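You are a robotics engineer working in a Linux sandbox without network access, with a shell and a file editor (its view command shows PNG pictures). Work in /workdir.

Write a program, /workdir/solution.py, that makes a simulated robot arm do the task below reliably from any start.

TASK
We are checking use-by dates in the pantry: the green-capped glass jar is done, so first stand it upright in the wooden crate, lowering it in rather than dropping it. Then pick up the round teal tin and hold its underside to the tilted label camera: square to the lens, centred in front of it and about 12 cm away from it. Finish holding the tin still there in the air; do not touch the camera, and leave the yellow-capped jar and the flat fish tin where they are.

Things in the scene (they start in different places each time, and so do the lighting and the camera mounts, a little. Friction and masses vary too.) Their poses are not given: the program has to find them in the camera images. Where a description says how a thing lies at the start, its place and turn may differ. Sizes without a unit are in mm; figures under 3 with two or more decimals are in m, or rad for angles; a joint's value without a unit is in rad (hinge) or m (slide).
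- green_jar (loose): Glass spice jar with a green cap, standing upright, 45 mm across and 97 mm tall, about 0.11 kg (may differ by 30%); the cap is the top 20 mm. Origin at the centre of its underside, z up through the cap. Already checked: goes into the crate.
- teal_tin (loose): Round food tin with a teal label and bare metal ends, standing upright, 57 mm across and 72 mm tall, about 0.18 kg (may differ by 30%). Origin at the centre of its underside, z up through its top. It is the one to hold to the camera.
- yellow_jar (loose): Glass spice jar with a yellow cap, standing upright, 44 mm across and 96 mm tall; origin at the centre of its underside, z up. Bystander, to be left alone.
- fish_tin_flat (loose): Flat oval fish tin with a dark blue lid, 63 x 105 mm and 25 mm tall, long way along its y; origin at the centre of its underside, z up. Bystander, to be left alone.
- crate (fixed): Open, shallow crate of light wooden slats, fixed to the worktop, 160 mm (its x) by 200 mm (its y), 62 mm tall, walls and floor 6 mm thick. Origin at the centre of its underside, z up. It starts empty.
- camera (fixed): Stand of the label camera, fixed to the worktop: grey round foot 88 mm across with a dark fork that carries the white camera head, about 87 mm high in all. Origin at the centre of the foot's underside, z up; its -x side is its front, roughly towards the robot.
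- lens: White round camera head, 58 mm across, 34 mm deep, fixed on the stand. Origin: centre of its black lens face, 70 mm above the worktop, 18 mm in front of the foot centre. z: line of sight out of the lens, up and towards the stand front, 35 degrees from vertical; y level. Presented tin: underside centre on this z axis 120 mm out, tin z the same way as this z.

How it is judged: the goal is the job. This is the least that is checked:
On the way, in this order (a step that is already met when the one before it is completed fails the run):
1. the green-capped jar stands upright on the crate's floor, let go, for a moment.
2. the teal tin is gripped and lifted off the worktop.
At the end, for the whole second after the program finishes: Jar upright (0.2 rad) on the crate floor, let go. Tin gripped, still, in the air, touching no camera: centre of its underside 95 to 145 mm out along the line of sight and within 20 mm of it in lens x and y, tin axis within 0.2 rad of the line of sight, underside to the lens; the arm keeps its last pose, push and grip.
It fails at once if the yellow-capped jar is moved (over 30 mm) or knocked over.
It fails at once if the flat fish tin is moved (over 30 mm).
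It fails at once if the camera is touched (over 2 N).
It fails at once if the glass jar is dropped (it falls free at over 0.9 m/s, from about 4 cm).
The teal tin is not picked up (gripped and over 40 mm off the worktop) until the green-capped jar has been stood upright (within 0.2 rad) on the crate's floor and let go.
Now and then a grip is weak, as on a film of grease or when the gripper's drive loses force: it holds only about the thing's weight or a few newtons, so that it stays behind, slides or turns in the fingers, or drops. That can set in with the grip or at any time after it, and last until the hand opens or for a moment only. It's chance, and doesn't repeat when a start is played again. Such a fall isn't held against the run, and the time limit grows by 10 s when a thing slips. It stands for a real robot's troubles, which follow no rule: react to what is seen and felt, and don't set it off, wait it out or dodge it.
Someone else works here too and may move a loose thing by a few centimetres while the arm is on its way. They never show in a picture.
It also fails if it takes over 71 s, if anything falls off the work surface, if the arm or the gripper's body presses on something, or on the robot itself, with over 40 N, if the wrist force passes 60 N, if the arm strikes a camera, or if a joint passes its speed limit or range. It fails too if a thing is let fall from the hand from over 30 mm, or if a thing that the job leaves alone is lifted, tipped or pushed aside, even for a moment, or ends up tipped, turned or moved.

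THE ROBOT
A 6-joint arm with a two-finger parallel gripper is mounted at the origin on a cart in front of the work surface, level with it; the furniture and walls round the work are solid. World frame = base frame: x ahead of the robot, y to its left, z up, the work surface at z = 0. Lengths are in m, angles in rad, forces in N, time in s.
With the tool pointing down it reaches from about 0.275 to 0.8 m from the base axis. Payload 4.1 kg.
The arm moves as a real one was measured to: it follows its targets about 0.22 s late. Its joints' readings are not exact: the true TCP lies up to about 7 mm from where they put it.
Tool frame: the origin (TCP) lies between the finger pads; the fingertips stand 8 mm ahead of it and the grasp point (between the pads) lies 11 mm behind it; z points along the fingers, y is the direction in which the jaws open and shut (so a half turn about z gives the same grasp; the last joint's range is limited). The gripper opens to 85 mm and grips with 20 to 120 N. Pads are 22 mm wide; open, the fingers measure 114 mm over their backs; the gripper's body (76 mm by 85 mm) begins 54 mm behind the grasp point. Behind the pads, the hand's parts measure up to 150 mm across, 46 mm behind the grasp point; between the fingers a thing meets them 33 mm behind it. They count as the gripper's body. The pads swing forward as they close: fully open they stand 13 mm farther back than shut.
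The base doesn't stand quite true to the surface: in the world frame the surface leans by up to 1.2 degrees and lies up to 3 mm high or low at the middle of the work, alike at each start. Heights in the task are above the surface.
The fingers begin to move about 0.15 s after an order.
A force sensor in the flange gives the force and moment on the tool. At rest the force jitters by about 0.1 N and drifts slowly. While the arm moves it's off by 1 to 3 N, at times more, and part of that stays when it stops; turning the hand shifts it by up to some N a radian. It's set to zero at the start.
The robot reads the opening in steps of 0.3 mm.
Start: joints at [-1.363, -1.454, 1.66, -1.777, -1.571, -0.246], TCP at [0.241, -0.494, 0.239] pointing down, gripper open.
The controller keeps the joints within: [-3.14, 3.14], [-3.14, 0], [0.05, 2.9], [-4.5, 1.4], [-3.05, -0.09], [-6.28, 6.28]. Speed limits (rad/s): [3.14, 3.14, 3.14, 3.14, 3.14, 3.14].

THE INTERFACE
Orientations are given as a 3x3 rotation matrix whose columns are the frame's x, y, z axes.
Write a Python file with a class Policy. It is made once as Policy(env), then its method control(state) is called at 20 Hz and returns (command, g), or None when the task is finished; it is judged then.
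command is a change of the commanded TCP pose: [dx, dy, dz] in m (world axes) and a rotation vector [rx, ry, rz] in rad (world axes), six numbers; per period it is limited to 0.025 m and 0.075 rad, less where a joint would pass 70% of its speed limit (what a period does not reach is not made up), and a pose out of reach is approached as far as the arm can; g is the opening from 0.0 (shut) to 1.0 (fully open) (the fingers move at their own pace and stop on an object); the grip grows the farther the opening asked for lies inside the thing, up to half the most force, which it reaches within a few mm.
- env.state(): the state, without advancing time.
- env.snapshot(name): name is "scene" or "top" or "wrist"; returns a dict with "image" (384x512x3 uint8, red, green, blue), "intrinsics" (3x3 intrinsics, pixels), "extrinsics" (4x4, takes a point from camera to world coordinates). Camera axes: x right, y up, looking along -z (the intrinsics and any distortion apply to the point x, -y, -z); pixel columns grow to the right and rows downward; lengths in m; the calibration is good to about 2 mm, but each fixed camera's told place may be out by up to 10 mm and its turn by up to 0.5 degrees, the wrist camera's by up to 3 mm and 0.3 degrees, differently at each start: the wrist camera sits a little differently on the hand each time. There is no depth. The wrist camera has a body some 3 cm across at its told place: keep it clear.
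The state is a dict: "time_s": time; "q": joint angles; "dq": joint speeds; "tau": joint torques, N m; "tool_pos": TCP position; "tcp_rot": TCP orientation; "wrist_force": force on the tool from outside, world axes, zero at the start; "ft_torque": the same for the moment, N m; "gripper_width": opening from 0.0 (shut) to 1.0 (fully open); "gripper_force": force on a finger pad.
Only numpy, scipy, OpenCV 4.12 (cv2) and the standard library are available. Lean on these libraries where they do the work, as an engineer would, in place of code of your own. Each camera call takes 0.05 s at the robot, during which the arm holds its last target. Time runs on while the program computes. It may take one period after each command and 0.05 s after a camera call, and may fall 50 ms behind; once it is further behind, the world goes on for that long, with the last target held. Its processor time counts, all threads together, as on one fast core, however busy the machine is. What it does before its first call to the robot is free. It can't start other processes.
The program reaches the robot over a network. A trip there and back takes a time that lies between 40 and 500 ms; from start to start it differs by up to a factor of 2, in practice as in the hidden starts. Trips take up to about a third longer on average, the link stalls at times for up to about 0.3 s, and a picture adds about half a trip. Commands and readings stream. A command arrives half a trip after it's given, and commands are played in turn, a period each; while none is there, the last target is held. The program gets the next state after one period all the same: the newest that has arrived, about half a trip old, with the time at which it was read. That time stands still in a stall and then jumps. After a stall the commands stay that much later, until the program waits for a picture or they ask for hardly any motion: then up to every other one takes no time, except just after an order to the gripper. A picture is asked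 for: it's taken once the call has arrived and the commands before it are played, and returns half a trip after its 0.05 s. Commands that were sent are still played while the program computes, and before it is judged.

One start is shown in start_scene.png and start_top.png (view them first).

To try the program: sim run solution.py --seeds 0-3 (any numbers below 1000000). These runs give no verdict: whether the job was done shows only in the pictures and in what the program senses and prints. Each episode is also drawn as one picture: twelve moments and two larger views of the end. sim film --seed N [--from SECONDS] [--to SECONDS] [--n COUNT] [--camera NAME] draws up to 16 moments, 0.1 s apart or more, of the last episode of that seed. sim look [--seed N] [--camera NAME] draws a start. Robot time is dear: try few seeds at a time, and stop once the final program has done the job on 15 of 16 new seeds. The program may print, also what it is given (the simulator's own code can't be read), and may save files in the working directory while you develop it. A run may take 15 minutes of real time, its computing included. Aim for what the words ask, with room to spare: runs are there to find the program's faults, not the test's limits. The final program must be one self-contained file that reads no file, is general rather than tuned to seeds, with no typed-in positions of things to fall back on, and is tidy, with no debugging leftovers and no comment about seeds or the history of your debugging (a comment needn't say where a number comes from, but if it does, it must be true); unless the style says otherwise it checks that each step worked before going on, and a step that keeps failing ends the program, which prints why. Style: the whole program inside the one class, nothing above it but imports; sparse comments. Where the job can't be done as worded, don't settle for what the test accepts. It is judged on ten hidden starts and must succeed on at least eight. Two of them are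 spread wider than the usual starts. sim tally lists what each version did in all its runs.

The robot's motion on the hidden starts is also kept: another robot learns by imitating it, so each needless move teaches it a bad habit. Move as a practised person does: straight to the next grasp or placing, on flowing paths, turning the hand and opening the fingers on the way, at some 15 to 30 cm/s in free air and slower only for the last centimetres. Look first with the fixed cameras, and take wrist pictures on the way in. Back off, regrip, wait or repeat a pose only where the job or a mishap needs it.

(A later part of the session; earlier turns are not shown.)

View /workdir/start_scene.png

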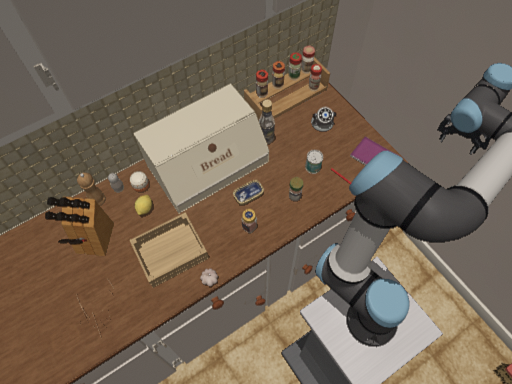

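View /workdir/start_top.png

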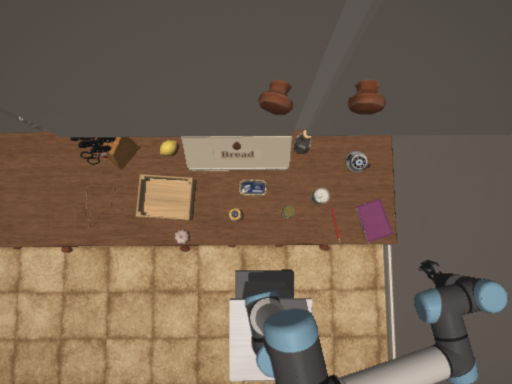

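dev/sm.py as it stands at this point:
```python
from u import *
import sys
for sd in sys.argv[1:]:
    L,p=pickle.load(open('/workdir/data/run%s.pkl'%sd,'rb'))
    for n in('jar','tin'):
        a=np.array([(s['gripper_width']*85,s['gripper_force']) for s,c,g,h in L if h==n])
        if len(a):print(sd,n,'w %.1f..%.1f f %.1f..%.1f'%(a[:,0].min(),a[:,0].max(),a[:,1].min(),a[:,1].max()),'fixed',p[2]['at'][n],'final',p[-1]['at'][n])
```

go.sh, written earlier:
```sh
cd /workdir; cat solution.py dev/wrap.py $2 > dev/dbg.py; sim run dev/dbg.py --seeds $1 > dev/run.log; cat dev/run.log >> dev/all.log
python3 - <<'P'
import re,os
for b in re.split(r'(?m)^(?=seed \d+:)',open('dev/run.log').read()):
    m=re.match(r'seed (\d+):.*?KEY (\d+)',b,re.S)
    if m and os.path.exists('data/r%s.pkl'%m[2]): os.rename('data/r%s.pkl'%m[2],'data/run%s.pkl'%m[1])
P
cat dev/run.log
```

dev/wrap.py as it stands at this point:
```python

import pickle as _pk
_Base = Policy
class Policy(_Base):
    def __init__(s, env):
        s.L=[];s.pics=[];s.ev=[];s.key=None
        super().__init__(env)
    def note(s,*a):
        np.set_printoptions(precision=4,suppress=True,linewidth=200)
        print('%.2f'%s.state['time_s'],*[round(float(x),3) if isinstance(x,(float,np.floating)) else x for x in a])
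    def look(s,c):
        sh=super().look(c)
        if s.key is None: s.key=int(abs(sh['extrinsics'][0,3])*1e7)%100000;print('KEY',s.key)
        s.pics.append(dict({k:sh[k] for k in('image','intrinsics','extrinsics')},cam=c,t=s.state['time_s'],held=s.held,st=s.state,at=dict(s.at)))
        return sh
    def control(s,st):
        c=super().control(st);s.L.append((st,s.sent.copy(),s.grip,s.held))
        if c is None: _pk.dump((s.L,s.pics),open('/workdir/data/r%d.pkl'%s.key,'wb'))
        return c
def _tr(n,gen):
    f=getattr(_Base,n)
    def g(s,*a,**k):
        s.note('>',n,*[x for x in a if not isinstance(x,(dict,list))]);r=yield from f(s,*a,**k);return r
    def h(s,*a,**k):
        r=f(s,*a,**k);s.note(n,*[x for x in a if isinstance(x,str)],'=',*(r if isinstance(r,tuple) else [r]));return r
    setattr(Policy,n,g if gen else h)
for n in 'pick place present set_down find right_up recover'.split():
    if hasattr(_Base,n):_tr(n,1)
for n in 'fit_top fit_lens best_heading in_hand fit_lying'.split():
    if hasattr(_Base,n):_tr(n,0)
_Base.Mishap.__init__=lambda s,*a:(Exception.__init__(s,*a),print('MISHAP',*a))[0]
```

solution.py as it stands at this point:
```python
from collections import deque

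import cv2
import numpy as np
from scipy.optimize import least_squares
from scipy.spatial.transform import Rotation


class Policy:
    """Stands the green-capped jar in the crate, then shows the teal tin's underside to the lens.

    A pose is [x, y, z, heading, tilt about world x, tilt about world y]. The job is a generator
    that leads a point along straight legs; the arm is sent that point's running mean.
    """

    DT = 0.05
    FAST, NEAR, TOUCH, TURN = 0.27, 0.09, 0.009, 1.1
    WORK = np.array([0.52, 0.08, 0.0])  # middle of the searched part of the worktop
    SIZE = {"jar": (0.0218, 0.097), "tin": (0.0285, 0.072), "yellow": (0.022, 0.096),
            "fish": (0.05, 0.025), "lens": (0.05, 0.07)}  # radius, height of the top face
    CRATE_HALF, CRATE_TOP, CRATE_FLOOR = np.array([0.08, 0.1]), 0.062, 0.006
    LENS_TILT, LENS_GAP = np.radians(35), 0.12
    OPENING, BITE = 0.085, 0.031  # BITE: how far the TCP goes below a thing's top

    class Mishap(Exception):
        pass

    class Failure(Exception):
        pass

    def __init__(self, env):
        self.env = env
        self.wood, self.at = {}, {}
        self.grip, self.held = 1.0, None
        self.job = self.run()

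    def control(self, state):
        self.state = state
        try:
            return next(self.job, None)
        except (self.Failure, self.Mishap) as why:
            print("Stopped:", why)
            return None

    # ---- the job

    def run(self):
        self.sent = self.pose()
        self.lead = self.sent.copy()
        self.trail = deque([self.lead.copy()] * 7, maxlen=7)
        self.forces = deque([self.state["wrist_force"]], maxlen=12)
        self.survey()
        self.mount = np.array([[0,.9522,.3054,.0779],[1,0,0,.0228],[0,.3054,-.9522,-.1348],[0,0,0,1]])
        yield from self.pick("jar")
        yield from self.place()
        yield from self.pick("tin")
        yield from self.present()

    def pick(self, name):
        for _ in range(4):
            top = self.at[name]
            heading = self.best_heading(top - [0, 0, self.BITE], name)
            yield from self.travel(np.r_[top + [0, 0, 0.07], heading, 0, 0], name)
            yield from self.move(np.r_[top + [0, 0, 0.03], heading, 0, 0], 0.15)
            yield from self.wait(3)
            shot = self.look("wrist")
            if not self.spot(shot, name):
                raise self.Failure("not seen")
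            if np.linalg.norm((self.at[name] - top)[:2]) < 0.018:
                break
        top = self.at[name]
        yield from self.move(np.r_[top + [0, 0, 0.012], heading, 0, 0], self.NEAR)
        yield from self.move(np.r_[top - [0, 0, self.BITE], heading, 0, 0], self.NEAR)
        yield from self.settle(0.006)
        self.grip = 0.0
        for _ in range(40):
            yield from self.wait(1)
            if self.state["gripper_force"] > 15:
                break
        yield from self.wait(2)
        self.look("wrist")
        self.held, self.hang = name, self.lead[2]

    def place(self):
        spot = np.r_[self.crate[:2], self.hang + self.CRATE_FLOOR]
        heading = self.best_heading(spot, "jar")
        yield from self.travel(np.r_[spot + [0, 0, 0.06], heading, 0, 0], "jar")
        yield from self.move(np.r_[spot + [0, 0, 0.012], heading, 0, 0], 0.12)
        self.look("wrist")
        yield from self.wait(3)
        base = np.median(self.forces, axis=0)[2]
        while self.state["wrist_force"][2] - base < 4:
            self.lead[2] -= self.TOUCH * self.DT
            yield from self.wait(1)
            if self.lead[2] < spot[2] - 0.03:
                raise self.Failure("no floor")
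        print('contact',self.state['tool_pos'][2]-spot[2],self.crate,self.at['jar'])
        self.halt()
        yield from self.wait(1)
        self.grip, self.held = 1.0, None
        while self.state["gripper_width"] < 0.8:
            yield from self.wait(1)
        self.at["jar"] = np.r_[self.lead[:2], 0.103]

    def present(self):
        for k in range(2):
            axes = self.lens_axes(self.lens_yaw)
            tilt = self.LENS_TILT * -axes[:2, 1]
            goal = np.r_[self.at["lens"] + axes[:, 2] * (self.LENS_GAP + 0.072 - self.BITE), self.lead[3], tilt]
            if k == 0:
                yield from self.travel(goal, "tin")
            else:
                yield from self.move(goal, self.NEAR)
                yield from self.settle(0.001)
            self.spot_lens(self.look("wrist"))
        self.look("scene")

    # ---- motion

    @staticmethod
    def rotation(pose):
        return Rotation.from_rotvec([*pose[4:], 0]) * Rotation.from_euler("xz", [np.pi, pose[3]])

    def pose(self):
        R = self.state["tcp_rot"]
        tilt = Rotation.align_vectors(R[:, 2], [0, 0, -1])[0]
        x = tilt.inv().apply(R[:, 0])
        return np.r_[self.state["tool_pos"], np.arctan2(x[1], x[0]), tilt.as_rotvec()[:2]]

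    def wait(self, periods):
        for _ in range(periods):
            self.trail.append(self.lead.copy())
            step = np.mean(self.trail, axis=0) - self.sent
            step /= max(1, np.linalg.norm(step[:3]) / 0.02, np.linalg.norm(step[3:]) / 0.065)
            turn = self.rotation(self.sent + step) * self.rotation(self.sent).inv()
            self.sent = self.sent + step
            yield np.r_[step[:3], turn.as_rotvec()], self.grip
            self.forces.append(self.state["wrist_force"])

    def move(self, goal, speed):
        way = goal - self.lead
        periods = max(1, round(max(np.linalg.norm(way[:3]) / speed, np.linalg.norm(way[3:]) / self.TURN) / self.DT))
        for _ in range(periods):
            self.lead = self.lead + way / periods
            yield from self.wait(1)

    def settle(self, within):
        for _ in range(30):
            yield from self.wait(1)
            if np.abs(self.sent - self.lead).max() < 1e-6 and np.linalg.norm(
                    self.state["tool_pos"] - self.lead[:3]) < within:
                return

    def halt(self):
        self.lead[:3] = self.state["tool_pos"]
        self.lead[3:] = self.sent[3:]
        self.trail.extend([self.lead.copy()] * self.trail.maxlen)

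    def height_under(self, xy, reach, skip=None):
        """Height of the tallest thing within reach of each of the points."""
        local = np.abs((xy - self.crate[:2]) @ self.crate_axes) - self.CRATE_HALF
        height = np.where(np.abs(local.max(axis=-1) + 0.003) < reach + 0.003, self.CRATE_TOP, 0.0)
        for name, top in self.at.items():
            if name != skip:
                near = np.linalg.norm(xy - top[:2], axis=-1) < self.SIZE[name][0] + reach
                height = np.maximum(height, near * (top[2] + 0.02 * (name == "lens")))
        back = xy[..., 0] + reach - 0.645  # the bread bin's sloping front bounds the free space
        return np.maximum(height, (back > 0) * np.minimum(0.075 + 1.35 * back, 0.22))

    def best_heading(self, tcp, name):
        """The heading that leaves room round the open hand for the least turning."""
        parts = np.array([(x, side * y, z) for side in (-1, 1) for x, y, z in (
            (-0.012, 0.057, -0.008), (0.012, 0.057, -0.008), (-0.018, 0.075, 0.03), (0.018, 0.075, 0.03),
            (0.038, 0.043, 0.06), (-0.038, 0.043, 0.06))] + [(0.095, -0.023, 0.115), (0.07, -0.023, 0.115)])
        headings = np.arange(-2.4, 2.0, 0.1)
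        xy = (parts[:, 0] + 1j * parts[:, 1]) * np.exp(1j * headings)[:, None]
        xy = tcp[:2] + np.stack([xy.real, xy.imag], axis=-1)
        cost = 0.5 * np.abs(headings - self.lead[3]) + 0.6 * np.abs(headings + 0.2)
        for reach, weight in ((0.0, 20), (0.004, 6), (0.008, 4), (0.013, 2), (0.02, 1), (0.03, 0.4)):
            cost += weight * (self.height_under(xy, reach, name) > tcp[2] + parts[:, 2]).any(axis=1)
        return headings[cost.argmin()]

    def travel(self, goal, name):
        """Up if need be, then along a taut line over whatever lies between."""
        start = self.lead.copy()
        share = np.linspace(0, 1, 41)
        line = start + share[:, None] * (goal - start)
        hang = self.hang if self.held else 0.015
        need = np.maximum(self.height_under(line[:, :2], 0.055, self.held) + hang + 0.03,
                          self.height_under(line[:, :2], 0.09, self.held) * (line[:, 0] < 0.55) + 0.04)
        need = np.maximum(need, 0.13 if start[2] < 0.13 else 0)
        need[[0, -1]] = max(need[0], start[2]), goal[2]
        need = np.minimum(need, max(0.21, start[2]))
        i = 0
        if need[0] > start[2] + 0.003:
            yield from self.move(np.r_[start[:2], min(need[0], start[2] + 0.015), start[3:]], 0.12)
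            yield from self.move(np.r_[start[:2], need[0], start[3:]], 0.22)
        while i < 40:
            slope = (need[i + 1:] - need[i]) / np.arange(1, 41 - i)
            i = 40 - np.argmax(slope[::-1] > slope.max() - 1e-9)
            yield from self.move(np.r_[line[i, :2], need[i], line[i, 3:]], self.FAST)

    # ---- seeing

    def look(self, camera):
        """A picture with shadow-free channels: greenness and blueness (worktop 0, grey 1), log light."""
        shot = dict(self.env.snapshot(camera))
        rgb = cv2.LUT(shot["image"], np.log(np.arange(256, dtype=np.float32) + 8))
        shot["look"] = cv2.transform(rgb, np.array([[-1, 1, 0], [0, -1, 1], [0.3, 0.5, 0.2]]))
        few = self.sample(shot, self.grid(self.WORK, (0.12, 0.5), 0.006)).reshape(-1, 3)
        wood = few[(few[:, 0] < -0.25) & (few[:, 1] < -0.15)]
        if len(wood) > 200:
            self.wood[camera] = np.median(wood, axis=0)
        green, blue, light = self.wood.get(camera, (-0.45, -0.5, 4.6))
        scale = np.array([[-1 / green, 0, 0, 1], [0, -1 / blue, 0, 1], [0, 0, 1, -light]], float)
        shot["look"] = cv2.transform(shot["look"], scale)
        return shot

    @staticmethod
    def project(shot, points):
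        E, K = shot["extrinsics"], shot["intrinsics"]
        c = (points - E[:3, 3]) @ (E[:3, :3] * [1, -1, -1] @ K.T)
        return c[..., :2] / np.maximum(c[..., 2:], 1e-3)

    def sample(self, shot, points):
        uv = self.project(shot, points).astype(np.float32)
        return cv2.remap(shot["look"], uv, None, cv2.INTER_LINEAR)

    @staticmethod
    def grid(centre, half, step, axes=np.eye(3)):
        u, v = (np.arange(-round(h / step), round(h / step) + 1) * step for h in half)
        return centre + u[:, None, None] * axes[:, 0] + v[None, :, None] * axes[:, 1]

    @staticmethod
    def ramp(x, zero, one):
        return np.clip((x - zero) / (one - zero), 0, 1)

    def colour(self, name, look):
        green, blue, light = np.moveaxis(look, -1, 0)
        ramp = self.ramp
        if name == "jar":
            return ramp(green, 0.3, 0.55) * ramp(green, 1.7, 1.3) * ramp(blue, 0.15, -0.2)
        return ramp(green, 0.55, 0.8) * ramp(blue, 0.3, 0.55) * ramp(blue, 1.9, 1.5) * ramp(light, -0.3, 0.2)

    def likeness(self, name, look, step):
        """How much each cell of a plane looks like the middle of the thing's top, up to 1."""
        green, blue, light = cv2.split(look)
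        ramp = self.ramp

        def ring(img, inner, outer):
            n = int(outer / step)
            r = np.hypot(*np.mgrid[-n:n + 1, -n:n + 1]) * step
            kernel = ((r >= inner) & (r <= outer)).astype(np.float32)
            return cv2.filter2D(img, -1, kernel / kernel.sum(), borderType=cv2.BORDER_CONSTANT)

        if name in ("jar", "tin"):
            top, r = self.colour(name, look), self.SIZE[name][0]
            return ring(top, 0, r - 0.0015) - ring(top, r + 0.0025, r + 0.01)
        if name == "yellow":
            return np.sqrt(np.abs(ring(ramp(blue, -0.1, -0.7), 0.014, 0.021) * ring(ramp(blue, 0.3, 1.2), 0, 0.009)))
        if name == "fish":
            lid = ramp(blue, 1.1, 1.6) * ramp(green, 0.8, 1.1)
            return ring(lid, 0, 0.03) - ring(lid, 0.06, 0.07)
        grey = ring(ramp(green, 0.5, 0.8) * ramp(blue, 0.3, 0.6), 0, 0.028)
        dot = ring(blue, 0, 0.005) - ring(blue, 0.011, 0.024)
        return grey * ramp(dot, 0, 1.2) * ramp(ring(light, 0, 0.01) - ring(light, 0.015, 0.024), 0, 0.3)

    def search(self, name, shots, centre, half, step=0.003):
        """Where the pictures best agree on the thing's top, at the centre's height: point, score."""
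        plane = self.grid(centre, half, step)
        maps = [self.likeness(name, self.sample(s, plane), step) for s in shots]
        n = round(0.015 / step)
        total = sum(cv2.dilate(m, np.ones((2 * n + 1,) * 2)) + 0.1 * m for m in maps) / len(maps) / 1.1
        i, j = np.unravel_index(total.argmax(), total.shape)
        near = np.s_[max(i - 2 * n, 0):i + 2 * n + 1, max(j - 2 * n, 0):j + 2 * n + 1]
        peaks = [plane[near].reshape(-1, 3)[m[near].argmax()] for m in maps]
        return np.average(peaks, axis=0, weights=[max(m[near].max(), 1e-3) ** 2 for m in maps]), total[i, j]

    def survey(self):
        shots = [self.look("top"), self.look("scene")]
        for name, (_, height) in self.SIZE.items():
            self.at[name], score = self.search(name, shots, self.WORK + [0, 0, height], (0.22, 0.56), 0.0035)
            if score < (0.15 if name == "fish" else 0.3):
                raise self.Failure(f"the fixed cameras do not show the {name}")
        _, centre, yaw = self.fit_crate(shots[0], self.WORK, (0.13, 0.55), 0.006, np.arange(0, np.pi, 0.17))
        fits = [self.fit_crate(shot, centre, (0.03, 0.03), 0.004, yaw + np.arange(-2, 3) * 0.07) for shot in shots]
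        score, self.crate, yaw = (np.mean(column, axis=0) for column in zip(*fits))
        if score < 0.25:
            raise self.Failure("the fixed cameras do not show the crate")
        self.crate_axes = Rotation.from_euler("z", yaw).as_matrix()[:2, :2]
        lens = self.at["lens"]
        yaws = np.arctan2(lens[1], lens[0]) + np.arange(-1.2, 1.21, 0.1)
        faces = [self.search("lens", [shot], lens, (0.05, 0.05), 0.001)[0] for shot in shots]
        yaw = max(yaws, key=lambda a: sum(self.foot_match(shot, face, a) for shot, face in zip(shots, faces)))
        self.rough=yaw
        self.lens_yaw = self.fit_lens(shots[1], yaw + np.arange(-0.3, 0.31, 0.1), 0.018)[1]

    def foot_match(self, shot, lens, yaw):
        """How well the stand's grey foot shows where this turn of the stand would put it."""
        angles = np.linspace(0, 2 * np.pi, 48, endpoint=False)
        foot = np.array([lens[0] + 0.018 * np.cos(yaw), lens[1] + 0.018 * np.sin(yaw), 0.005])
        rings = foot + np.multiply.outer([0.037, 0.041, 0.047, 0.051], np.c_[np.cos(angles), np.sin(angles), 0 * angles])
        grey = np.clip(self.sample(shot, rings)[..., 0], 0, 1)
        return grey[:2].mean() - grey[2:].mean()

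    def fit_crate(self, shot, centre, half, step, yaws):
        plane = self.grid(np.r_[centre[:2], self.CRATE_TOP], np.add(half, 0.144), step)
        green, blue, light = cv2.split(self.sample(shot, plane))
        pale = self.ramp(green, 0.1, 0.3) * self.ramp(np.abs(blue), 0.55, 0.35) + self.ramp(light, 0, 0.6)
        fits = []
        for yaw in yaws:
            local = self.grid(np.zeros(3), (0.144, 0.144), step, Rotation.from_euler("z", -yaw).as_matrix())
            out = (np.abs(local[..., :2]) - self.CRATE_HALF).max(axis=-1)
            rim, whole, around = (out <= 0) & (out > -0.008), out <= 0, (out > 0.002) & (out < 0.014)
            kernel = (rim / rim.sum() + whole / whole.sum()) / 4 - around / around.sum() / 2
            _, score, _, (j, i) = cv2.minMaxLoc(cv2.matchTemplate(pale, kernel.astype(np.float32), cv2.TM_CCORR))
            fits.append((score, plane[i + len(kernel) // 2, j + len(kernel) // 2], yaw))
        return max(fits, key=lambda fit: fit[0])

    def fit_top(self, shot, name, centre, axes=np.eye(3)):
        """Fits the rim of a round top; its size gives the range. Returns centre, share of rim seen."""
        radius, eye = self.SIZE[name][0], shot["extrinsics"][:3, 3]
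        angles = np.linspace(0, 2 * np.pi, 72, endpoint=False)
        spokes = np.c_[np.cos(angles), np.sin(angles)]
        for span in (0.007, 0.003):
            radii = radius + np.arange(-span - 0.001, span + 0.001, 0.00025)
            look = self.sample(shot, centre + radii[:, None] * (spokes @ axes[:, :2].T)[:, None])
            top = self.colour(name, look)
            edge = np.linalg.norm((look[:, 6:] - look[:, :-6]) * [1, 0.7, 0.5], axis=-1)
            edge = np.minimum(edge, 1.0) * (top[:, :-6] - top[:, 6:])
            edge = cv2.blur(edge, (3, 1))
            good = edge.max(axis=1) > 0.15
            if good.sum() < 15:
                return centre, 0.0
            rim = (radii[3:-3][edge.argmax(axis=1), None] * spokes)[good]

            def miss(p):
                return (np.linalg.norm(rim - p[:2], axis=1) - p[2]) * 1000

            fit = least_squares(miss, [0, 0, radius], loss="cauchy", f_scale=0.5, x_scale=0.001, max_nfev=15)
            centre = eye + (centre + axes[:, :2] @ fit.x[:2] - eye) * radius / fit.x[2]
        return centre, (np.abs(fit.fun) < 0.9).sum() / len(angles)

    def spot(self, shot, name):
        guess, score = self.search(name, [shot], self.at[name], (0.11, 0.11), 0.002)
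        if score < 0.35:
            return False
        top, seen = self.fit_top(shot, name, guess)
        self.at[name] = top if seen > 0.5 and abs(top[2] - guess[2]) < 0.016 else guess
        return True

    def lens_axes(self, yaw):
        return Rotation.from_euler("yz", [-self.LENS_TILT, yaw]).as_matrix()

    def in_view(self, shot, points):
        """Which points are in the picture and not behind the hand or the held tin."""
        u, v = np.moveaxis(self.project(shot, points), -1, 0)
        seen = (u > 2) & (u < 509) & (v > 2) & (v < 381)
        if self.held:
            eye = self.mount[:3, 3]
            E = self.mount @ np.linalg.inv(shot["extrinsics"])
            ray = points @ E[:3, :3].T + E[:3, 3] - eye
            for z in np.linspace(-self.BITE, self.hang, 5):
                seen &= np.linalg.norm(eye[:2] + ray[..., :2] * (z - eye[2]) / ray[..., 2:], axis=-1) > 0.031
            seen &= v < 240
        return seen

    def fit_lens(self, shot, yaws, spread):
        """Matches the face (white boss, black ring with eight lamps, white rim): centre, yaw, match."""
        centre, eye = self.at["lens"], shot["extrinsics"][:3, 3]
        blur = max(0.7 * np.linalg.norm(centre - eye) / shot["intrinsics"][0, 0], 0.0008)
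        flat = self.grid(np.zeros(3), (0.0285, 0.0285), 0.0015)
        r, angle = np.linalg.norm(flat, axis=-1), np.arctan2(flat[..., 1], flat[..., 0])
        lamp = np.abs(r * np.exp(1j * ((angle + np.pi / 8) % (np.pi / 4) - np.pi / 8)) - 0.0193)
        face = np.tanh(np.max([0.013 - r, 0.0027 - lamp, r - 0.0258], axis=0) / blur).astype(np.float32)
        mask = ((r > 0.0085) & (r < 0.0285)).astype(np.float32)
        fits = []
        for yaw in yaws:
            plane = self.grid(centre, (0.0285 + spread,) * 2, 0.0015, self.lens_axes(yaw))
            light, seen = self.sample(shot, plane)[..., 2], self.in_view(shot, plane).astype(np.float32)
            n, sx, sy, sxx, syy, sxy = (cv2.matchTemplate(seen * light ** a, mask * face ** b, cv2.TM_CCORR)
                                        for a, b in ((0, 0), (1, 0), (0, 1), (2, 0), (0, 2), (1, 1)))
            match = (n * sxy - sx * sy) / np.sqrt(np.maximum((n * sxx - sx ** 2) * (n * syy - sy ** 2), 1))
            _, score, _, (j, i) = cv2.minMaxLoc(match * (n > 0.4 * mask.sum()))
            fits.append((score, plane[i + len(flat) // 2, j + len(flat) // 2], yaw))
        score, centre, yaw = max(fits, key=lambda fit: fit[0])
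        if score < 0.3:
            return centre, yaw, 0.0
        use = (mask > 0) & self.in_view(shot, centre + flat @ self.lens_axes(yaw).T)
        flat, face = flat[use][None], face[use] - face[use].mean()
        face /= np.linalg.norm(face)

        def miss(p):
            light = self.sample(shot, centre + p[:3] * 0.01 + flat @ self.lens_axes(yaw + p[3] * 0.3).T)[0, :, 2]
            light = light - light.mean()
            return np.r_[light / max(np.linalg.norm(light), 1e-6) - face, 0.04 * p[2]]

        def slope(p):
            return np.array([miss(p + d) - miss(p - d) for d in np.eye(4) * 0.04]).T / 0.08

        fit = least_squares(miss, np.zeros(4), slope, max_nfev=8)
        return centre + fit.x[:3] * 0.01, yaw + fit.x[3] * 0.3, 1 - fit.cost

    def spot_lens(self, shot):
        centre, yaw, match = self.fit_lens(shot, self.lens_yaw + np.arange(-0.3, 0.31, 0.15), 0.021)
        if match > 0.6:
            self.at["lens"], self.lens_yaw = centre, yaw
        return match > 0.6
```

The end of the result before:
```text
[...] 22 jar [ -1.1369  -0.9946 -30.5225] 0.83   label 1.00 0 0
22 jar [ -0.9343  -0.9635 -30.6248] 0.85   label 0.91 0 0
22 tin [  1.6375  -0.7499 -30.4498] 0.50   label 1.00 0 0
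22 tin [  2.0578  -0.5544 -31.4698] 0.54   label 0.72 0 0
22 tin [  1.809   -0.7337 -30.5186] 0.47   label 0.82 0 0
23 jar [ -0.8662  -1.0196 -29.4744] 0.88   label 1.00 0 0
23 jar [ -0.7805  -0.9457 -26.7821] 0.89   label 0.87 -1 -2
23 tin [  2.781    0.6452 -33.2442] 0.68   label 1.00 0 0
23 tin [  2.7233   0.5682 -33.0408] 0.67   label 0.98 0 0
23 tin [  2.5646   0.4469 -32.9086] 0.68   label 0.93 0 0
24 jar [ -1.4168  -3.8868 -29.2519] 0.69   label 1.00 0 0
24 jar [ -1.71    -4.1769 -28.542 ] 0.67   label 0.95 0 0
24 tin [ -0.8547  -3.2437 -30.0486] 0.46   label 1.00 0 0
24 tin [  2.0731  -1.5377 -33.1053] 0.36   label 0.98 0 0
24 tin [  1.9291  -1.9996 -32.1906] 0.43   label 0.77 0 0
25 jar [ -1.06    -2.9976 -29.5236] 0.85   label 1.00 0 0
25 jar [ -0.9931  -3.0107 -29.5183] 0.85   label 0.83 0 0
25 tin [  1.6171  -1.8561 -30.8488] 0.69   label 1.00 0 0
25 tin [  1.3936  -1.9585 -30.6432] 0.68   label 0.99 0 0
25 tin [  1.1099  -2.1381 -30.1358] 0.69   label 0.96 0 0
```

```bash
cd /workdir; python3 - <<'E'
s=open('solution.py').read()
a=s.index("    class Mishap");b=s.index("    def height_under")
s=s[:a]+'''    class Mishap(Exception):
        """Something went wrong that another try may put right."""

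    class Failure(Exception):
        """The job cannot go on."""

    def __init__(self, env):
        self.env = env
        self.wood, self.at = {}, {}
        self.grip, self.held = 1.0, None
        self.mind_grip = self.weak = False
        self.regripped = False
        self.job = self.run()

    def control(self, state):
        self.state = state
        try:
            return next(self.job, None)
        except self.Failure as why:
            print("Stopped:", why)
            return None

    # ---- the job

    def run(self):
        self.sent = self.pose()
        self.lead = self.sent.copy()
        self.trail = deque([self.lead.copy()] * 7, maxlen=7)
        self.forces = deque([self.state["wrist_force"]], maxlen=12)
        self.survey()
        yield from self.handle("jar", self.stow)
        yield from self.handle("tin", self.present)
        print("Done: the jar stands in the crate and the tin is held to the lens.")

    def handle(self, name, deliver):
        trouble = None
        for _ in range(6):
            try:
                if trouble:
                    yield from self.recover(name)
                    if name == "jar" and self.in_crate(self.at[name]):
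                        return
                yield from self.pick(name)
                yield from deliver()
                return
            except self.Mishap as why:
                trouble = why
                print(f"{name}: {why}")
        raise self.Failure(f"gave up on the {name}: {trouble}")

    def pick(self, name):
        bite = [0, 0, self.BITE]
        top, heading = self.at[name], self.lead[3]
        around = np.linalg.norm((top - self.lead[:3])[:2]) < 0.012 and self.lead[2] < top[2]
        if not around:
            heading = self.best_heading(top - bite, name, 0.6)
            yield from self.travel(np.r_[top + [0, 0, 0.07], heading, 0, 0], name)
            yield from self.move(np.r_[top + [0, 0, 0.033], heading, 0, 0], 0.15)
            yield from self.wait(3)
            shot = self.look("wrist")
            if not self.spot(shot, name, top, 0.11):
                raise self.Mishap("not standing where it was seen")
            self.spot_neighbours(shot, name)
            top = self.at[name]
            heading = self.best_heading(top - bite, name, 0.0)
            way = np.linalg.norm((top - self.lead[:3])[:2]) + 0.075 * abs(heading - self.lead[3])
            over = top[2] + 0.015
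            if way > 0.018:
                over = max(top[2], self.height_under(top[:2], 0.075 + way, back=False)) + 0.025
            yield from self.move(np.r_[top[:2], over, heading, 0, 0], 0.12)
        yield from self.move(np.r_[top - bite, heading, 0, 0], self.NEAR)
        yield from self.settle(0.012)
        yield from self.close(name)
        self.home = self.lead.copy()

    def close(self, name):
        self.grip = 0.0
        widths = []
        for _ in range(50):
            yield from self.wait(1, limit=np.inf)
            widths.append(self.state["gripper_width"] * self.OPENING)
            if widths[-1] < 0.02 or len(widths) > 1 and self.state["gripper_force"] > 3 and abs(widths[-1] - widths[-2]) < 0.001:
                break
        if abs(widths[-1] - 2 * self.SIZE[name][0]) > 0.005:
            raise self.Mishap("the fingers did not close on it")
        self.held, self.hang = name, self.state["tool_pos"][2]
        self.mind_grip, self.weak, self.firm_at = True, False, self.state["time_s"]
        shot = self.look("wrist")
        tool = np.eye(4)
        tool[:3, :3], tool[:3, 3] = self.state["tcp_rot"], self.state["tool_pos"]
        self.mount = np.linalg.inv(tool) @ shot["extrinsics"]
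        self.label = self.texture(shot)[30:66, 35:90]
        self.seat = self.top_in_hand(shot)[0]

    def release(self):
        self.grip, self.held = 1.0, None
        for _ in range(40):
            yield from self.wait(1, limit=np.inf)
            if self.state["gripper_width"] > 0.78:
                return
        raise self.Failure("the hand does not open")

    def stow(self):
        spot = self.crate[:2] * (1 - 0.015 / np.linalg.norm(self.crate[:2]))
        heading = self.best_heading(np.r_[spot, self.hang + self.CRATE_FLOOR], "jar", 0.3)
        if not (yield from self.set_down(spot, heading, self.CRATE_FLOOR)) or not self.in_crate(self.at["jar"]):
            raise self.Mishap("not seen upright in the crate")

    def set_down(self, spot, heading, floor):
        """Lowers the held thing until it touches and lets go. True if it is then seen upright."""
        name = self.held
        if np.linalg.norm(spot - self.lead[:2]) > 0.01 or self.lead[2] > self.hang + floor + 0.04:
            yield from self.travel(np.r_[spot, self.hang + floor + 0.065, heading, 0, 0], name)
            self.mind_grip = False
            yield from self.move(np.r_[spot, self.hang + floor + 0.035, heading, 0, 0], 0.15)
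        self.mind_grip = False
        top, seen = self.top_in_hand(self.look("wrist"))
        slid = top[2] - self.seat[2] if seen > 0.3 else 0.03
        rest = self.hang + floor + slid
        yield from self.move(np.r_[spot, max(rest + 0.004, min(self.lead[2], rest + 0.015)), heading, 0, 0], 0.1)
        yield from self.move(np.r_[spot, rest + 0.004, heading, 0, 0], 0.05)
        while self.state["wrist_force"][2] - np.median(self.forces, axis=0)[2] < 4:
            if self.lead[2] < self.hang + floor - 0.028:
                raise self.Mishap("felt nothing under it")
            self.lead[2] -= self.TOUCH * self.DT
            yield from self.wait(1, limit=np.inf)
        if self.state["tool_pos"][2] > rest + 0.015:
            raise self.Mishap("it met something too high up")
        self.halt()
        yield from self.release()
        self.at[name] = np.r_[spot, floor + self.SIZE[name][1]]
        return self.spot(self.look("wrist"), name, self.at[name], 0.055)

    def present(self):
        yield from self.travel(self.showing_pose(), "tin")
        yield from self.wait(3)
        for attempt in range(5):
            shot = self.look("wrist")
            if self.has_shifted(shot):
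                raise self.Mishap("it shifted in the fingers")
            seen = self.spot_lens(shot)
            goal = self.showing_pose()
            if attempt and seen and np.linalg.norm(goal[:3] - self.state["tool_pos"]) < 0.007:
                yield from self.wait(2)
                return
            yield from self.move(goal, self.NEAR)
            yield from self.settle(0.0015)
        raise self.Failure("cannot confirm that the tin is in front of the lens")

    def showing_pose(self):
        axes = self.lens_axes(self.lens_yaw)
        reach = self.LENS_GAP + self.SIZE["tin"][1] - self.BITE
        return np.r_[self.at["lens"] + reach * axes[:, 2], self.lead[3], -self.LENS_TILT * axes[:2, 1]]

    def recover(self, name):
        """Leaves the thing standing at a known place and the hand open."""
        self.mind_grip = False
        if self.held:
            if np.linalg.norm(self.lead[:2] - self.home[:2]) < 0.06:
                spot, heading = self.home[:2], self.home[3]
            else:
                spot = self.free_spot(name)
                heading = self.best_heading(np.r_[spot, self.hang], name, 0.3)
            if (yield from self.set_down(spot, heading, 0.0)):
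                return
        yield from self.release()
        yield from self.find(name)

    def find(self, name):
        height = self.SIZE[name][1]
        del self.at[name]
        for view in (np.r_[np.clip(self.lead[0], 0.42, 0.54), self.lead[1], 0.21, self.lead[3], 0, 0],
                     np.r_[0.3, -0.4, 0.24, -0.9, 0, 0]):
            yield from self.move(np.r_[self.lead[:2], max(self.lead[2], 0.17), self.lead[3:]], 0.15)
            yield from self.move(view, self.FAST)
            yield from self.settle(0.01)
            if self.spot(self.look("wrist"), name, np.r_[view[:2], height], 0.25):
                return
            shots = [self.look("top"), self.look("scene")]
            top, score = self.search(name, shots, self.WORK + [0, 0, height], (0.22, 0.56))
            if score > 0.65:
                self.at[name] = top
                return
        raise self.Failure(f"the {name} is no longer to be seen standing on the worktop")

    def in_crate(self, point):
        return (np.abs((point[:2] - self.crate[:2]) @ self.crate_axes) < self.CRATE_HALF - 0.015).all()

    # ---- motion

    @staticmethod
    def rotation(pose):
        return Rotation.from_rotvec([*pose[4:], 0]) * Rotation.from_euler("xz", [np.pi, pose[3]])

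    def pose(self):
        R = self.state["tcp_rot"]
        tilt = Rotation.align_vectors(R[:, 2], [0, 0, -1])[0]
        x = tilt.inv().apply(R[:, 0])
        return np.r_[self.state["tool_pos"], np.arctan2(x[1], x[0]), tilt.as_rotvec()[:2]]

    def wait(self, periods, limit=14):
        for _ in range(periods):
            self.trail.append(self.lead.copy())
            step = np.mean(self.trail, axis=0) - self.sent
            step /= max(1, np.linalg.norm(step[:3]) / 0.02, np.linalg.norm(step[3:]) / 0.065)
            turn = self.rotation(self.sent + step) * self.rotation(self.sent).inv()
            self.sent = self.sent + step
            yield np.r_[step[:3], turn.as_rotvec()], self.grip
            self.feel(limit)

    def feel(self, limit):
        now, force = self.state["time_s"], self.state["wrist_force"]
        push = force - np.median(self.forces, axis=0)
        self.forces.append(force)
        if np.linalg.norm(push) > limit:
            self.halt()
            self.lead[:3] += 0.004 * push / np.linalg.norm(push)
            self.forces.extend([force] * self.forces.maxlen)
            raise self.Mishap("bumped into something")
        if not self.held:
            return
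        if self.state["gripper_width"] * self.OPENING < 2 * self.SIZE[self.held][0] - 0.015:
            self.held, self.lead = None, self.sent.copy()
            raise self.Mishap("it slipped out of the fingers")
        if self.state["gripper_force"] > 40:
            self.firm_at = now
        self.weak = now - self.firm_at > 0.15
        # A weakly held jar that is already well on its way is best set down in the crate.
        if self.weak and self.mind_grip and (self.held == "tin" or np.linalg.norm(self.sent[:2] - self.home[:2]) < 0.04):
            self.lead = self.sent.copy()
            raise self.Mishap("the grip went weak")

    def move(self, goal, speed):
        way = goal - self.lead
        periods = max(1, round(max(np.linalg.norm(way[:3]) / speed, np.linalg.norm(way[3:]) / self.TURN) / self.DT))
        for _ in range(periods):
            self.lead = self.lead + way / periods
            yield from self.wait(1)

    def settle(self, within):
        for _ in range(40):
            yield from self.wait(1)
            if np.allclose(self.sent, self.lead) and np.linalg.norm(self.state["tool_pos"] - self.lead[:3]) < within:
                return
        raise self.Failure("the arm does not reach its target")

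    def halt(self):
        self.lead = np.r_[self.state["tool_pos"], self.sent[3:]]
        self.trail.extend([self.lead.copy()] * self.trail.maxlen)

    def free_spot(self, name):
        """The nearest place with room for the hand, or else where the thing was picked up."""
        xy = self.grid(self.home[:3], (0.09, 0.4), 0.01)[..., :2].reshape(-1, 2)
        inside = (xy[:, 0] > 0.42) & (xy[:, 1] > -0.18) & (xy[:, 1] < 0.2)
        free = inside & (self.height_under(xy, 0.07, name) == 0) & ~np.array([self.in_crate(p) for p in xy])
        xy = np.vstack([xy[free], self.home[:2]])
        return xy[np.linalg.norm(xy - self.lead[:2], axis=1).argmin()]

'''+s[b:]
s=s.replace("def height_under(self, xy, reach, skip=None):","def height_under(self, xy, reach, skip=None, back=True):")
s=s.replace('''        back = xy[..., 0] + reach - 0.645  # the bread bin's sloping front bounds the free space
        return np.maximum(height, (back > 0) * np.minimum(0.075 + 1.35 * back, 0.22))''','''        depth = xy[..., 0] + reach - 0.645  # the bread bin's sloping front bounds the free space
        return np.maximum(height, (back & (depth > 0)) * np.minimum(0.075 + 1.35 * depth, 0.22))''')
s=s.replace("def best_heading(self, tcp, name):","def best_heading(self, tcp, name, straighten):")
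s=s.replace("headings = np.arange(-2.4, 2.0, 0.1)","headings = self.lead[3] + np.arange(-31, 32) * 0.1\n        headings = headings[np.abs(headings + 0.2) < 2.2]")
s=s.replace("+ 0.6 * np.abs(headings + 0.2)","+ straighten * np.abs(headings + 0.2)")
a=s.index("        hang = self.hang if self.held");b=s.index("        need[[0, -1]]")
s=s[:a]+'''        hang = self.hang if self.held else 0.015
        need = np.maximum(self.height_under(line[:, :2], 0.055, self.held, False) + hang + 0.03,
                          self.height_under(line[:, :2], 0.09, self.held, False) + 0.04)
        need[0] = max(need[0], hang + 0.075)
'''+s[b:]
s=s.replace("        need = np.minimum(need, max(0.21, start[2]))\n","").replace("def travel(self, goal, name)","def travel(self, goal)")
import re
s=re.sub(r'(self\.travel\(.*), (name|"tin")\)',r'\1)',s)
a=s.index("    def spot(self");b=s.index("    def lens_axes")
s=s[:a]+'''    def spot(self, shot, name, near, within):
        """Updates the thing's place if a wrist picture shows it standing."""
        guess, score = self.search(name, [shot], near, (within, within), 0.002)
        top, seen = self.fit_top(shot, name, guess)
        if seen > 0.4 and score > 0.3 and abs(top[2] - guess[2]) < 0.016:
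            self.at[name] = top
            return True
        if score > 0.75:
            self.at[name] = guess
        return score > 0.75

    def spot_neighbours(self, shot, name):
        for other in {"yellow", "tin"} - {name}:
            if np.linalg.norm(self.at[other] - self.at[name]) < 0.17:
                top, score = self.search(other, [shot], self.at[other], (0.065, 0.065))
                if score > 0.7:
                    self.at[other] = top

    def top_in_hand(self, shot):
        """The held thing's top in the tool frame, and the share of its rim that is seen."""
        shot = {**shot, "extrinsics": self.mount}
        fits = []
        for z in np.arange(0, 0.03, 0.009) - self.BITE:
            fits.append(self.fit_top(shot, self.held, np.array([0, 0, z])))
            if fits[-1][1] > 0.45:
                break
        return max(fits, key=lambda fit: fit[1])

    @staticmethod
    def texture(shot):
        side = shot["look"][170:265, 170:300]
        return (cv2.GaussianBlur(side, (0, 0), 1) - cv2.GaussianBlur(side, (0, 0), 4)) * np.float32([0.4, 0.4, 1])

    def has_shifted(self, shot):
        """Compares the held thing's side with how it looked when it was gripped."""
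        match = cv2.matchTemplate(self.texture(shot), self.label, cv2.TM_CCOEFF_NORMED)
        in_place = match[26:35, 31:40].max()
        return in_place < max(0.3, match.max() - 0.08)

'''+s[b:]
s=s.replace("0.0193","0.0188").replace("0.013 - r, 0.0027 - lamp, r - 0.0258","0.0127 - r, 0.0026 - lamp, r - 0.0251").replace("(r < 0.0285)","(r < 0.028)").replace("        self.rough=yaw\n","").replace("        self.regripped = False\n","")
open('solution.py','w').write(s)
w=open('dev/wrap.py').read()
w=w.replace("'fit_top fit_lens best_heading in_hand fit_lying'","'spot fit_top fit_lens best_heading has_shifted fit_lying'").replace("pick place present","pick stow present")
open('dev/wrap.py','w').write(w)
E
bash dev/go.sh 30-37 | grep -v -e KEY -e printed -e drawn; cd dev; python3 sm.py $(seq 30 37)
```

```text
seed 30: ran (17.19 s)
  peaks (forces smoothed over 0.04 s; joint_speed as a share of its limit): {'wrist_N': 17.47, 'joint_speed': 0.23}
    0.00 fit_lens = [ 0.601  -0.257   0.0587] -1.02 0.811
    0.00 > pick jar
    0.00 best_heading jar = -0.317
    2.48 fit_top jar = [ 0.5318 -0.1458  0.0993] 0.944
    2.48 spot jar = True
    2.48 best_heading jar = -0.317
    4.36 fit_top jar = [-0.003  -0.0016 -0.0283] 0.819
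    4.36 > stow
    4.36 best_heading jar = -0.317
    4.36 > set_down [0.5153 0.3201] -0.317 0.006
    6.97 fit_top jar = [-0.0029 -0.0015 -0.0284] 0.847
    9.30 fit_top jar = [0.5138 0.3222 0.1003] 0.944
    9.30 spot jar = True
    9.30 > pick tin
    9.30 best_heading tin = -0.417
    10.93 fit_top tin = [0.4743 0.1376 0.0744] 0.944
    10.93 spot tin = True
    10.93 best_heading tin = -0.517
    12.67 fit_top tin = [-0.0002 -0.0001 -0.0291] 0.722
    12.67 > present
    14.65 has_shifted = False
    14.65 fit_lens = [ 0.5935 -0.2568  0.0676] -1.04 0.764
    15.48 has_shifted = False
    15.48 fit_lens = [ 0.5925 -0.2525  0.0689] -1.029 0.975
    Done: the jar stands in the crate and the tin is held to the lens.
seed 31: ran (16.96 s, 0.06 s of it while the program computed)
  peaks (forces smoothed over 0.04 s; joint_speed as a share of its limit): {'wrist_N': 13.49, 'joint_speed': 0.33}; upsets: ['green_jar was moved 18 mm at 2.4 s']
    0.00 fit_lens = [ 0.6447 -0.2528  0.0617] -0.478 0.836
    0.00 > pick jar
    0.00 best_heading jar = -0.217
    2.96 fit_top jar = [0.5278 0.0396 0.0977] 0.972
    2.96 spot jar = True
    2.96 best_heading jar = -0.217
    4.76 fit_top jar = [-0.001   0.001  -0.0302] 0.681
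    4.76 > stow
    4.76 best_heading jar = -0.217
    4.76 > set_down [0.4959 0.3631] -0.217 0.006
    6.66 fit_top jar = [-0.001   0.001  -0.0302] 0.681
    8.69 fit_top jar = [0.4957 0.3629 0.1016] 0.806
    8.69 spot jar = True
    8.69 > pick tin
    8.69 best_heading tin = -0.217
    11.15 fit_top tin = [ 0.5897 -0.0428  0.0761] 0.819
    11.15 spot tin = True
    11.15 best_heading tin = -0.217
    13.05 fit_top tin = [ 0.0018  0.0028 -0.0322] 0.514
    13.05 > present
    14.46 has_shifted = False
    14.46 fit_lens = [ 0.6367 -0.2528  0.076 ] -0.51 0.965
    15.36 has_shifted = False
    15.36 fit_lens = [ 0.6371 -0.2526  0.0762] -0.512 0.97
    Done: the jar stands in the crate and the tin is held to the lens.
seed 32: ran (17.51 s)
  peaks (forces smoothed over 0.04 s; joint_speed as a share of its limit): {'wrist_N': 31.2, 'joint_speed': 0.19}
    0.00 fit_lens = [ 0.5845 -0.3465  0.0666] -0.494 0.833
    0.00 > pick jar
    0.00 best_heading jar = -0.217
    2.19 fit_top jar = [ 0.4777 -0.1692  0.0982] 0.806
    2.19 spot jar = True
    2.19 best_heading jar = -0.217
    3.96 fit_top jar = [-0.0015 -0.0018 -0.0322] 0.806
    3.96 > stow
    3.96 best_heading jar = -0.217
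    3.96 > set_down [0.4875 0.3257] -0.217 0.006
    6.49 fit_top jar = [-0.0015 -0.0019 -0.0319] 0.806
    9.12 fit_top jar = [0.4879 0.3276 0.1029] 0.944
    9.12 spot jar = True
    9.12 > pick tin
    9.12 best_heading tin = -0.517
    10.90 fit_top tin = [0.5787 0.1692 0.0768] 0.861
    10.90 spot tin = True
    10.90 best_heading tin = -0.417
    12.58 fit_top tin = [-0.0028 -0.0014 -0.0275] 0.639
    12.58 > present
    15.07 has_shifted = False
    15.07 fit_lens = [ 0.5887 -0.3451  0.0732] -0.532 0.733
    15.92 has_shifted = False
    15.92 fit_lens = [ 0.5886 -0.3406  0.0749] -0.526 0.969
    Done: the jar stands in the crate and the tin is held to the lens.
seed 33: ran (18.92 s, 0.06 s of it while the program computed)
  peaks (forces smoothed over 0.04 s; joint_speed as a share of its limit): {'wrist_N': 13.83, 'joint_speed': 0.34}; upsets: ['green_jar was moved 18 mm at 2.5 s']
    0.00 fit_lens = [ 0.607  -0.2576  0.0694] -0.864 0.82
    0.00 > pick jar
    0.00 best_heading jar = 0.283
    2.85 fit_top jar = [ 0.5448 -0.0135  0.0968] 0.931
    2.85 spot jar = True
    2.85 best_heading jar = 1.183
    5.45 fit_top jar = [-0.0017 -0.0013 -0.0314] 0.694
    5.45 > stow
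    5.45 best_heading jar = 1.183
    5.45 > set_down [0.5459 0.4031] 1.183 0.006
    7.96 fit_top jar = [-0.007  -0.005  -0.0225] 0.403
    7.96 fit_top jar = [-0.0027 -0.0019 -0.0295] 0.583
    10.53 fit_top jar = [0.5442 0.4021 0.1016] 0.806
    10.53 spot jar = True
    10.53 > pick tin
    10.53 best_heading tin = -0.117
    12.88 fit_top tin = [0.5885 0.0341 0.0762] 0.819
    12.88 spot tin = True
    12.88 best_heading tin = -0.117
    14.63 fit_top tin = [-0.0002 -0.001  -0.0276] 0.458
    14.63 > present
    16.27 has_shifted = False
    16.27 fit_lens = [ 0.6188 -0.2557  0.0717] -0.873 0.857
    17.20 has_shifted = False
    17.20 fit_lens = [ 0.6194 -0.2522  0.0728] -0.87 0.97
    Done: the jar stands in the crate and the tin is held to the lens.
seed 34: ran (17.82 s)
  peaks (forces smoothed over 0.04 s; joint_speed as a share of its limit): {'wrist_N': 13.94, 'joint_speed': 0.31}
    0.00 fit_lens = [ 0.6391 -0.3302  0.066 ] -0.657 0.843
    0.00 > pick jar
    0.00 best_heading jar = -0.217
    3.17 fit_top jar = [0.4895 0.1374 0.0963] 0.917
    3.17 spot jar = True
    3.17 best_heading jar = -0.117
    4.93 fit_top jar = [-0.0012 -0.0027 -0.0304] 0.722
    4.93 > stow
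    4.93 best_heading jar = -0.117
    4.93 > set_down [0.4753 0.4655] -0.117 0.006
    6.89 fit_top jar = [-0.0015 -0.0029 -0.0297] 0.764
    9.00 fit_top jar = [0.4754 0.4676 0.1014] 0.931
    9.00 spot jar = True
    9.00 > pick tin
    9.00 best_heading tin = -0.117
    12.06 fit_top tin = [ 0.5599 -0.1001  0.0766] 0.972
    12.06 spot tin = True
    12.06 best_heading tin = -0.117
    13.67 fit_top tin = [ 0.0013 -0.001  -0.0316] 0.736
    13.67 > present
    15.08 has_shifted = False
    15.08 fit_lens = [ 0.6258 -0.3299  0.0754] -0.669 0.964
    16.18 has_shifted = False
    16.18 fit_lens = [ 0.6266 -0.3304  0.0732] -0.669 0.974
    Done: the jar stands in the crate and the tin is held to the lens.
seed 35: ran (22.49 s)
  peaks (forces smoothed over 0.04 s; joint_speed as a share of its limit): {'wrist_N': 24.42, 'joint_speed': 0.24}; upsets: ['green_jar was moved 22 mm at 1.6 s']
    0.00 fit_lens = [ 0.6136 -0.3483  0.0701] -0.957 0.845
    0.00 > pick jar
    0.00 best_heading jar = -0.217
    2.40 fit_top jar = [ 0.5815 -0.2139  0.0987] 0.917
    2.40 spot jar = True
    2.40 best_heading jar = -0.217
    4.33 fit_top jar = [-0.0007 -0.0004 -0.0307] 0.833
    4.33 > stow
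    4.33 best_heading jar = -0.217
    4.33 > set_down [0.5252 0.3222] -0.217 0.006
    MISHAP the grip went weak
    jar: the grip went weak
    4.61 > recover jar
    4.61 > set_down [ 0.5815 -0.2139] -0.217 0.0
    4.61 fit_top jar = [-0.0007 -0.0004 -0.0311] 0.847
    7.87 fit_top jar = [ 0.5794 -0.2132  0.0998] 0.611
    7.87 spot jar = True
    7.87 > pick jar
    9.11 fit_top jar = [-0.0008 -0.0005 -0.0294] 0.833
    9.11 > stow
    9.11 best_heading jar = -0.217
    9.11 > set_down [0.5252 0.3222] -0.217 0.006
    11.84 fit_top jar = [-0.0008 -0.0007 -0.0293] 0.833
    14.32 fit_top jar = [0.5256 0.3221 0.1005] 0.931
    14.32 spot jar = True
    14.32 > pick tin
    14.32 best_heading tin = -0.217
    16.45 fit_top tin = [ 0.5143 -0.0024  0.0744] 0.806
    16.45 spot tin = True
    16.45 best_heading tin = -0.217
    18.27 fit_top tin = [ 0.001  -0.0003 -0.0287] 0.528
    18.27 > present
    20.06 has_shifted = False
    20.06 fit_lens = [ 0.6116 -0.3334  0.073 ] -0.948 0.966
    20.83 has_shifted = False
    20.83 fit_lens = [ 0.6119 -0.3336  0.0723] -0.949 0.973
    Done: the jar stands in the crate and the tin is held to the lens.
seed 36: ran (18.23 s, 0.07 s of it while the program computed)
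  peaks (forces smoothed over 0.04 s; joint_speed as a share of its limit): {'wrist_N': 19.45, 'joint_speed': 0.38}
    0.00 fit_lens = [ 0.5848 -0.3539  0.0638] -0.941 0.825
    0.00 > pick jar
    0.00 best_heading jar = -1.117
    2.83 fit_top jar = [ 0.4672 -0.0158  0.0957] 0.986
    2.83 spot jar = True
    2.83 best_heading jar = -1.217
    4.73 fit_top jar = [-0.0014 -0.0001 -0.0302] 0.792
    4.73 > stow
    4.73 best_heading jar = -1.217
    4.73 > set_down [0.5039 0.3691] -1.217 0.006
    6.94 fit_top jar = [-0.0012 -0.0001 -0.0304] 0.792
    9.30 fit_top jar = [0.5036 0.3696 0.1002] 0.972
    9.30 spot jar = True
    9.30 > pick tin
    9.30 best_heading tin = -0.217
    12.26 fit_top tin = [ 0.5862 -0.1627  0.0764] 0.903
    12.26 spot tin = True
    12.26 best_heading tin = -0.117
    14.26 fit_top tin = [-0.0001 -0.0002 -0.0269] 0.458
    14.26 > present
    15.56 has_shifted = False
    15.56 fit_lens = [ 0.5872 -0.3616  0.075 ] -0.945 0.963
    16.52 has_shifted = False
    16.52 fit_lens = [ 0.588  -0.3621  0.074 ] -0.943 0.969
    Done: the jar stands in the crate and the tin is held to the lens.
seed 37: ran (17.21 s, 0.07 s of it while the program computed)
  peaks (forces smoothed over 0.04 s; joint_speed as a share of its limit): {'wrist_N': 17.06, 'joint_speed': 0.44}
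    0.00 fit_lens = [ 0.6326 -0.1738  0.0555] -1.111 0.831
    0.00 > pick jar
    0.00 best_heading jar = -0.817
    2.77 fit_top jar = [ 0.5371 -0.0649  0.0965] 0.958
    2.77 spot jar = True
    2.77 best_heading jar = -0.917
    4.69 fit_top jar = [-0.0012 -0.0023 -0.0301] 0.806
    4.69 > stow
    4.69 best_heading jar = -0.917
    4.69 > set_down [0.4993 0.3179] -0.917 0.006
    7.04 fit_top jar = [-0.001  -0.0023 -0.0303] 0.819
    9.31 fit_top jar = [0.501  0.3194 0.0996] 0.972
    9.31 spot jar = True
    9.31 > pick tin
    9.31 best_heading tin = -0.217
    11.06 fit_top tin = [0.4137 0.1223 0.0706] 0.792
    11.06 spot tin = True
    11.06 best_heading tin = -0.217
    12.87 fit_top tin = [-0.0012 -0.0029 -0.0244] 0.389
    12.87 fit_top tin = [-0.0011 -0.003  -0.0245] 0.389
    12.87 fit_top tin = [-0.0015 -0.0029 -0.0239] 0.389
    12.87 fit_top tin = [ 0.0003 -0.0016 -0.0202] 0.292
    12.87 > present
    14.68 has_shifted = False
    14.68 fit_lens = [ 0.6226 -0.166   0.0715] -1.108 0.969
    15.50 has_shifted = False
    15.50 fit_lens = [ 0.6225 -0.166   0.0714] -1.106 0.973
    Done: the jar stands in the crate and the tin is held to the lens.
8 run
30 jar w 43.4..43.4 f 60.9..61.1 fixed [ 0.5301 -0.1475  0.097 ] final [0.5138 0.3222 0.1003]
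30 tin w 55.8..55.8 f 63.8..64.0 fixed [0.466  0.1353 0.072 ] final [0.4743 0.1376 0.0744]
31 jar w 43.0..43.0 f 60.5..60.9 fixed [0.5308 0.0275 0.097 ] final [0.4957 0.3629 0.1016]
31 tin w 55.8..55.8 f 63.6..64.4 fixed [ 0.5923 -0.0336  0.072 ] final [ 0.5897 -0.0428  0.0761]
32 jar w 43.0..43.0 f 60.8..60.9 fixed [ 0.4746 -0.1613  0.097 ] final [0.4879 0.3276 0.1029]
32 tin w 55.8..55.8 f 50.6..64.3 fixed [0.5691 0.1799 0.072 ] final [0.5787 0.1692 0.0768]
33 jar w 43.0..43.0 f 60.8..60.9 fixed [ 0.5186 -0.0178  0.097 ] final [0.5442 0.4021 0.1016]
33 tin w 55.8..55.8 f 63.6..64.4 fixed [0.5766 0.0351 0.072 ] final [0.5885 0.0341 0.0762]
34 jar w 43.0..43.0 f 60.8..60.9 fixed [0.4867 0.1324 0.097 ] final [0.4754 0.4676 0.1014]
34 tin w 55.8..55.8 f 63.8..64.7 fixed [ 0.5596 -0.1009  0.072 ] final [ 0.5599 -0.1001  0.0766]
35 jar w 43.0..44.0 f 10.0..61.3 fixed [ 0.5795 -0.1984  0.097 ] final [0.5256 0.3221 0.1005]
35 tin w 55.8..55.8 f 63.8..64.1 fixed [ 0.5117 -0.0059  0.072 ] final [ 0.5143 -0.0024  0.0744]
36 jar w 43.4..43.4 f 60.9..61.1 fixed [ 0.4605 -0.0109  0.097 ] final [0.5036 0.3696 0.1002]
36 tin w 55.8..55.8 f 63.7..64.4 fixed [ 0.5776 -0.1567  0.072 ] final [ 0.5862 -0.1627  0.0764]
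37 jar w 43.0..43.0 f 61.0..61.2 fixed [ 0.5413 -0.0651  0.097 ] final [0.501  0.3194 0.0996]
37 tin w 55.8..55.8 f 62.8..63.7 fixed [0.4153 0.1239 0.072 ] final [0.4137 0.1223 0.0706]
```

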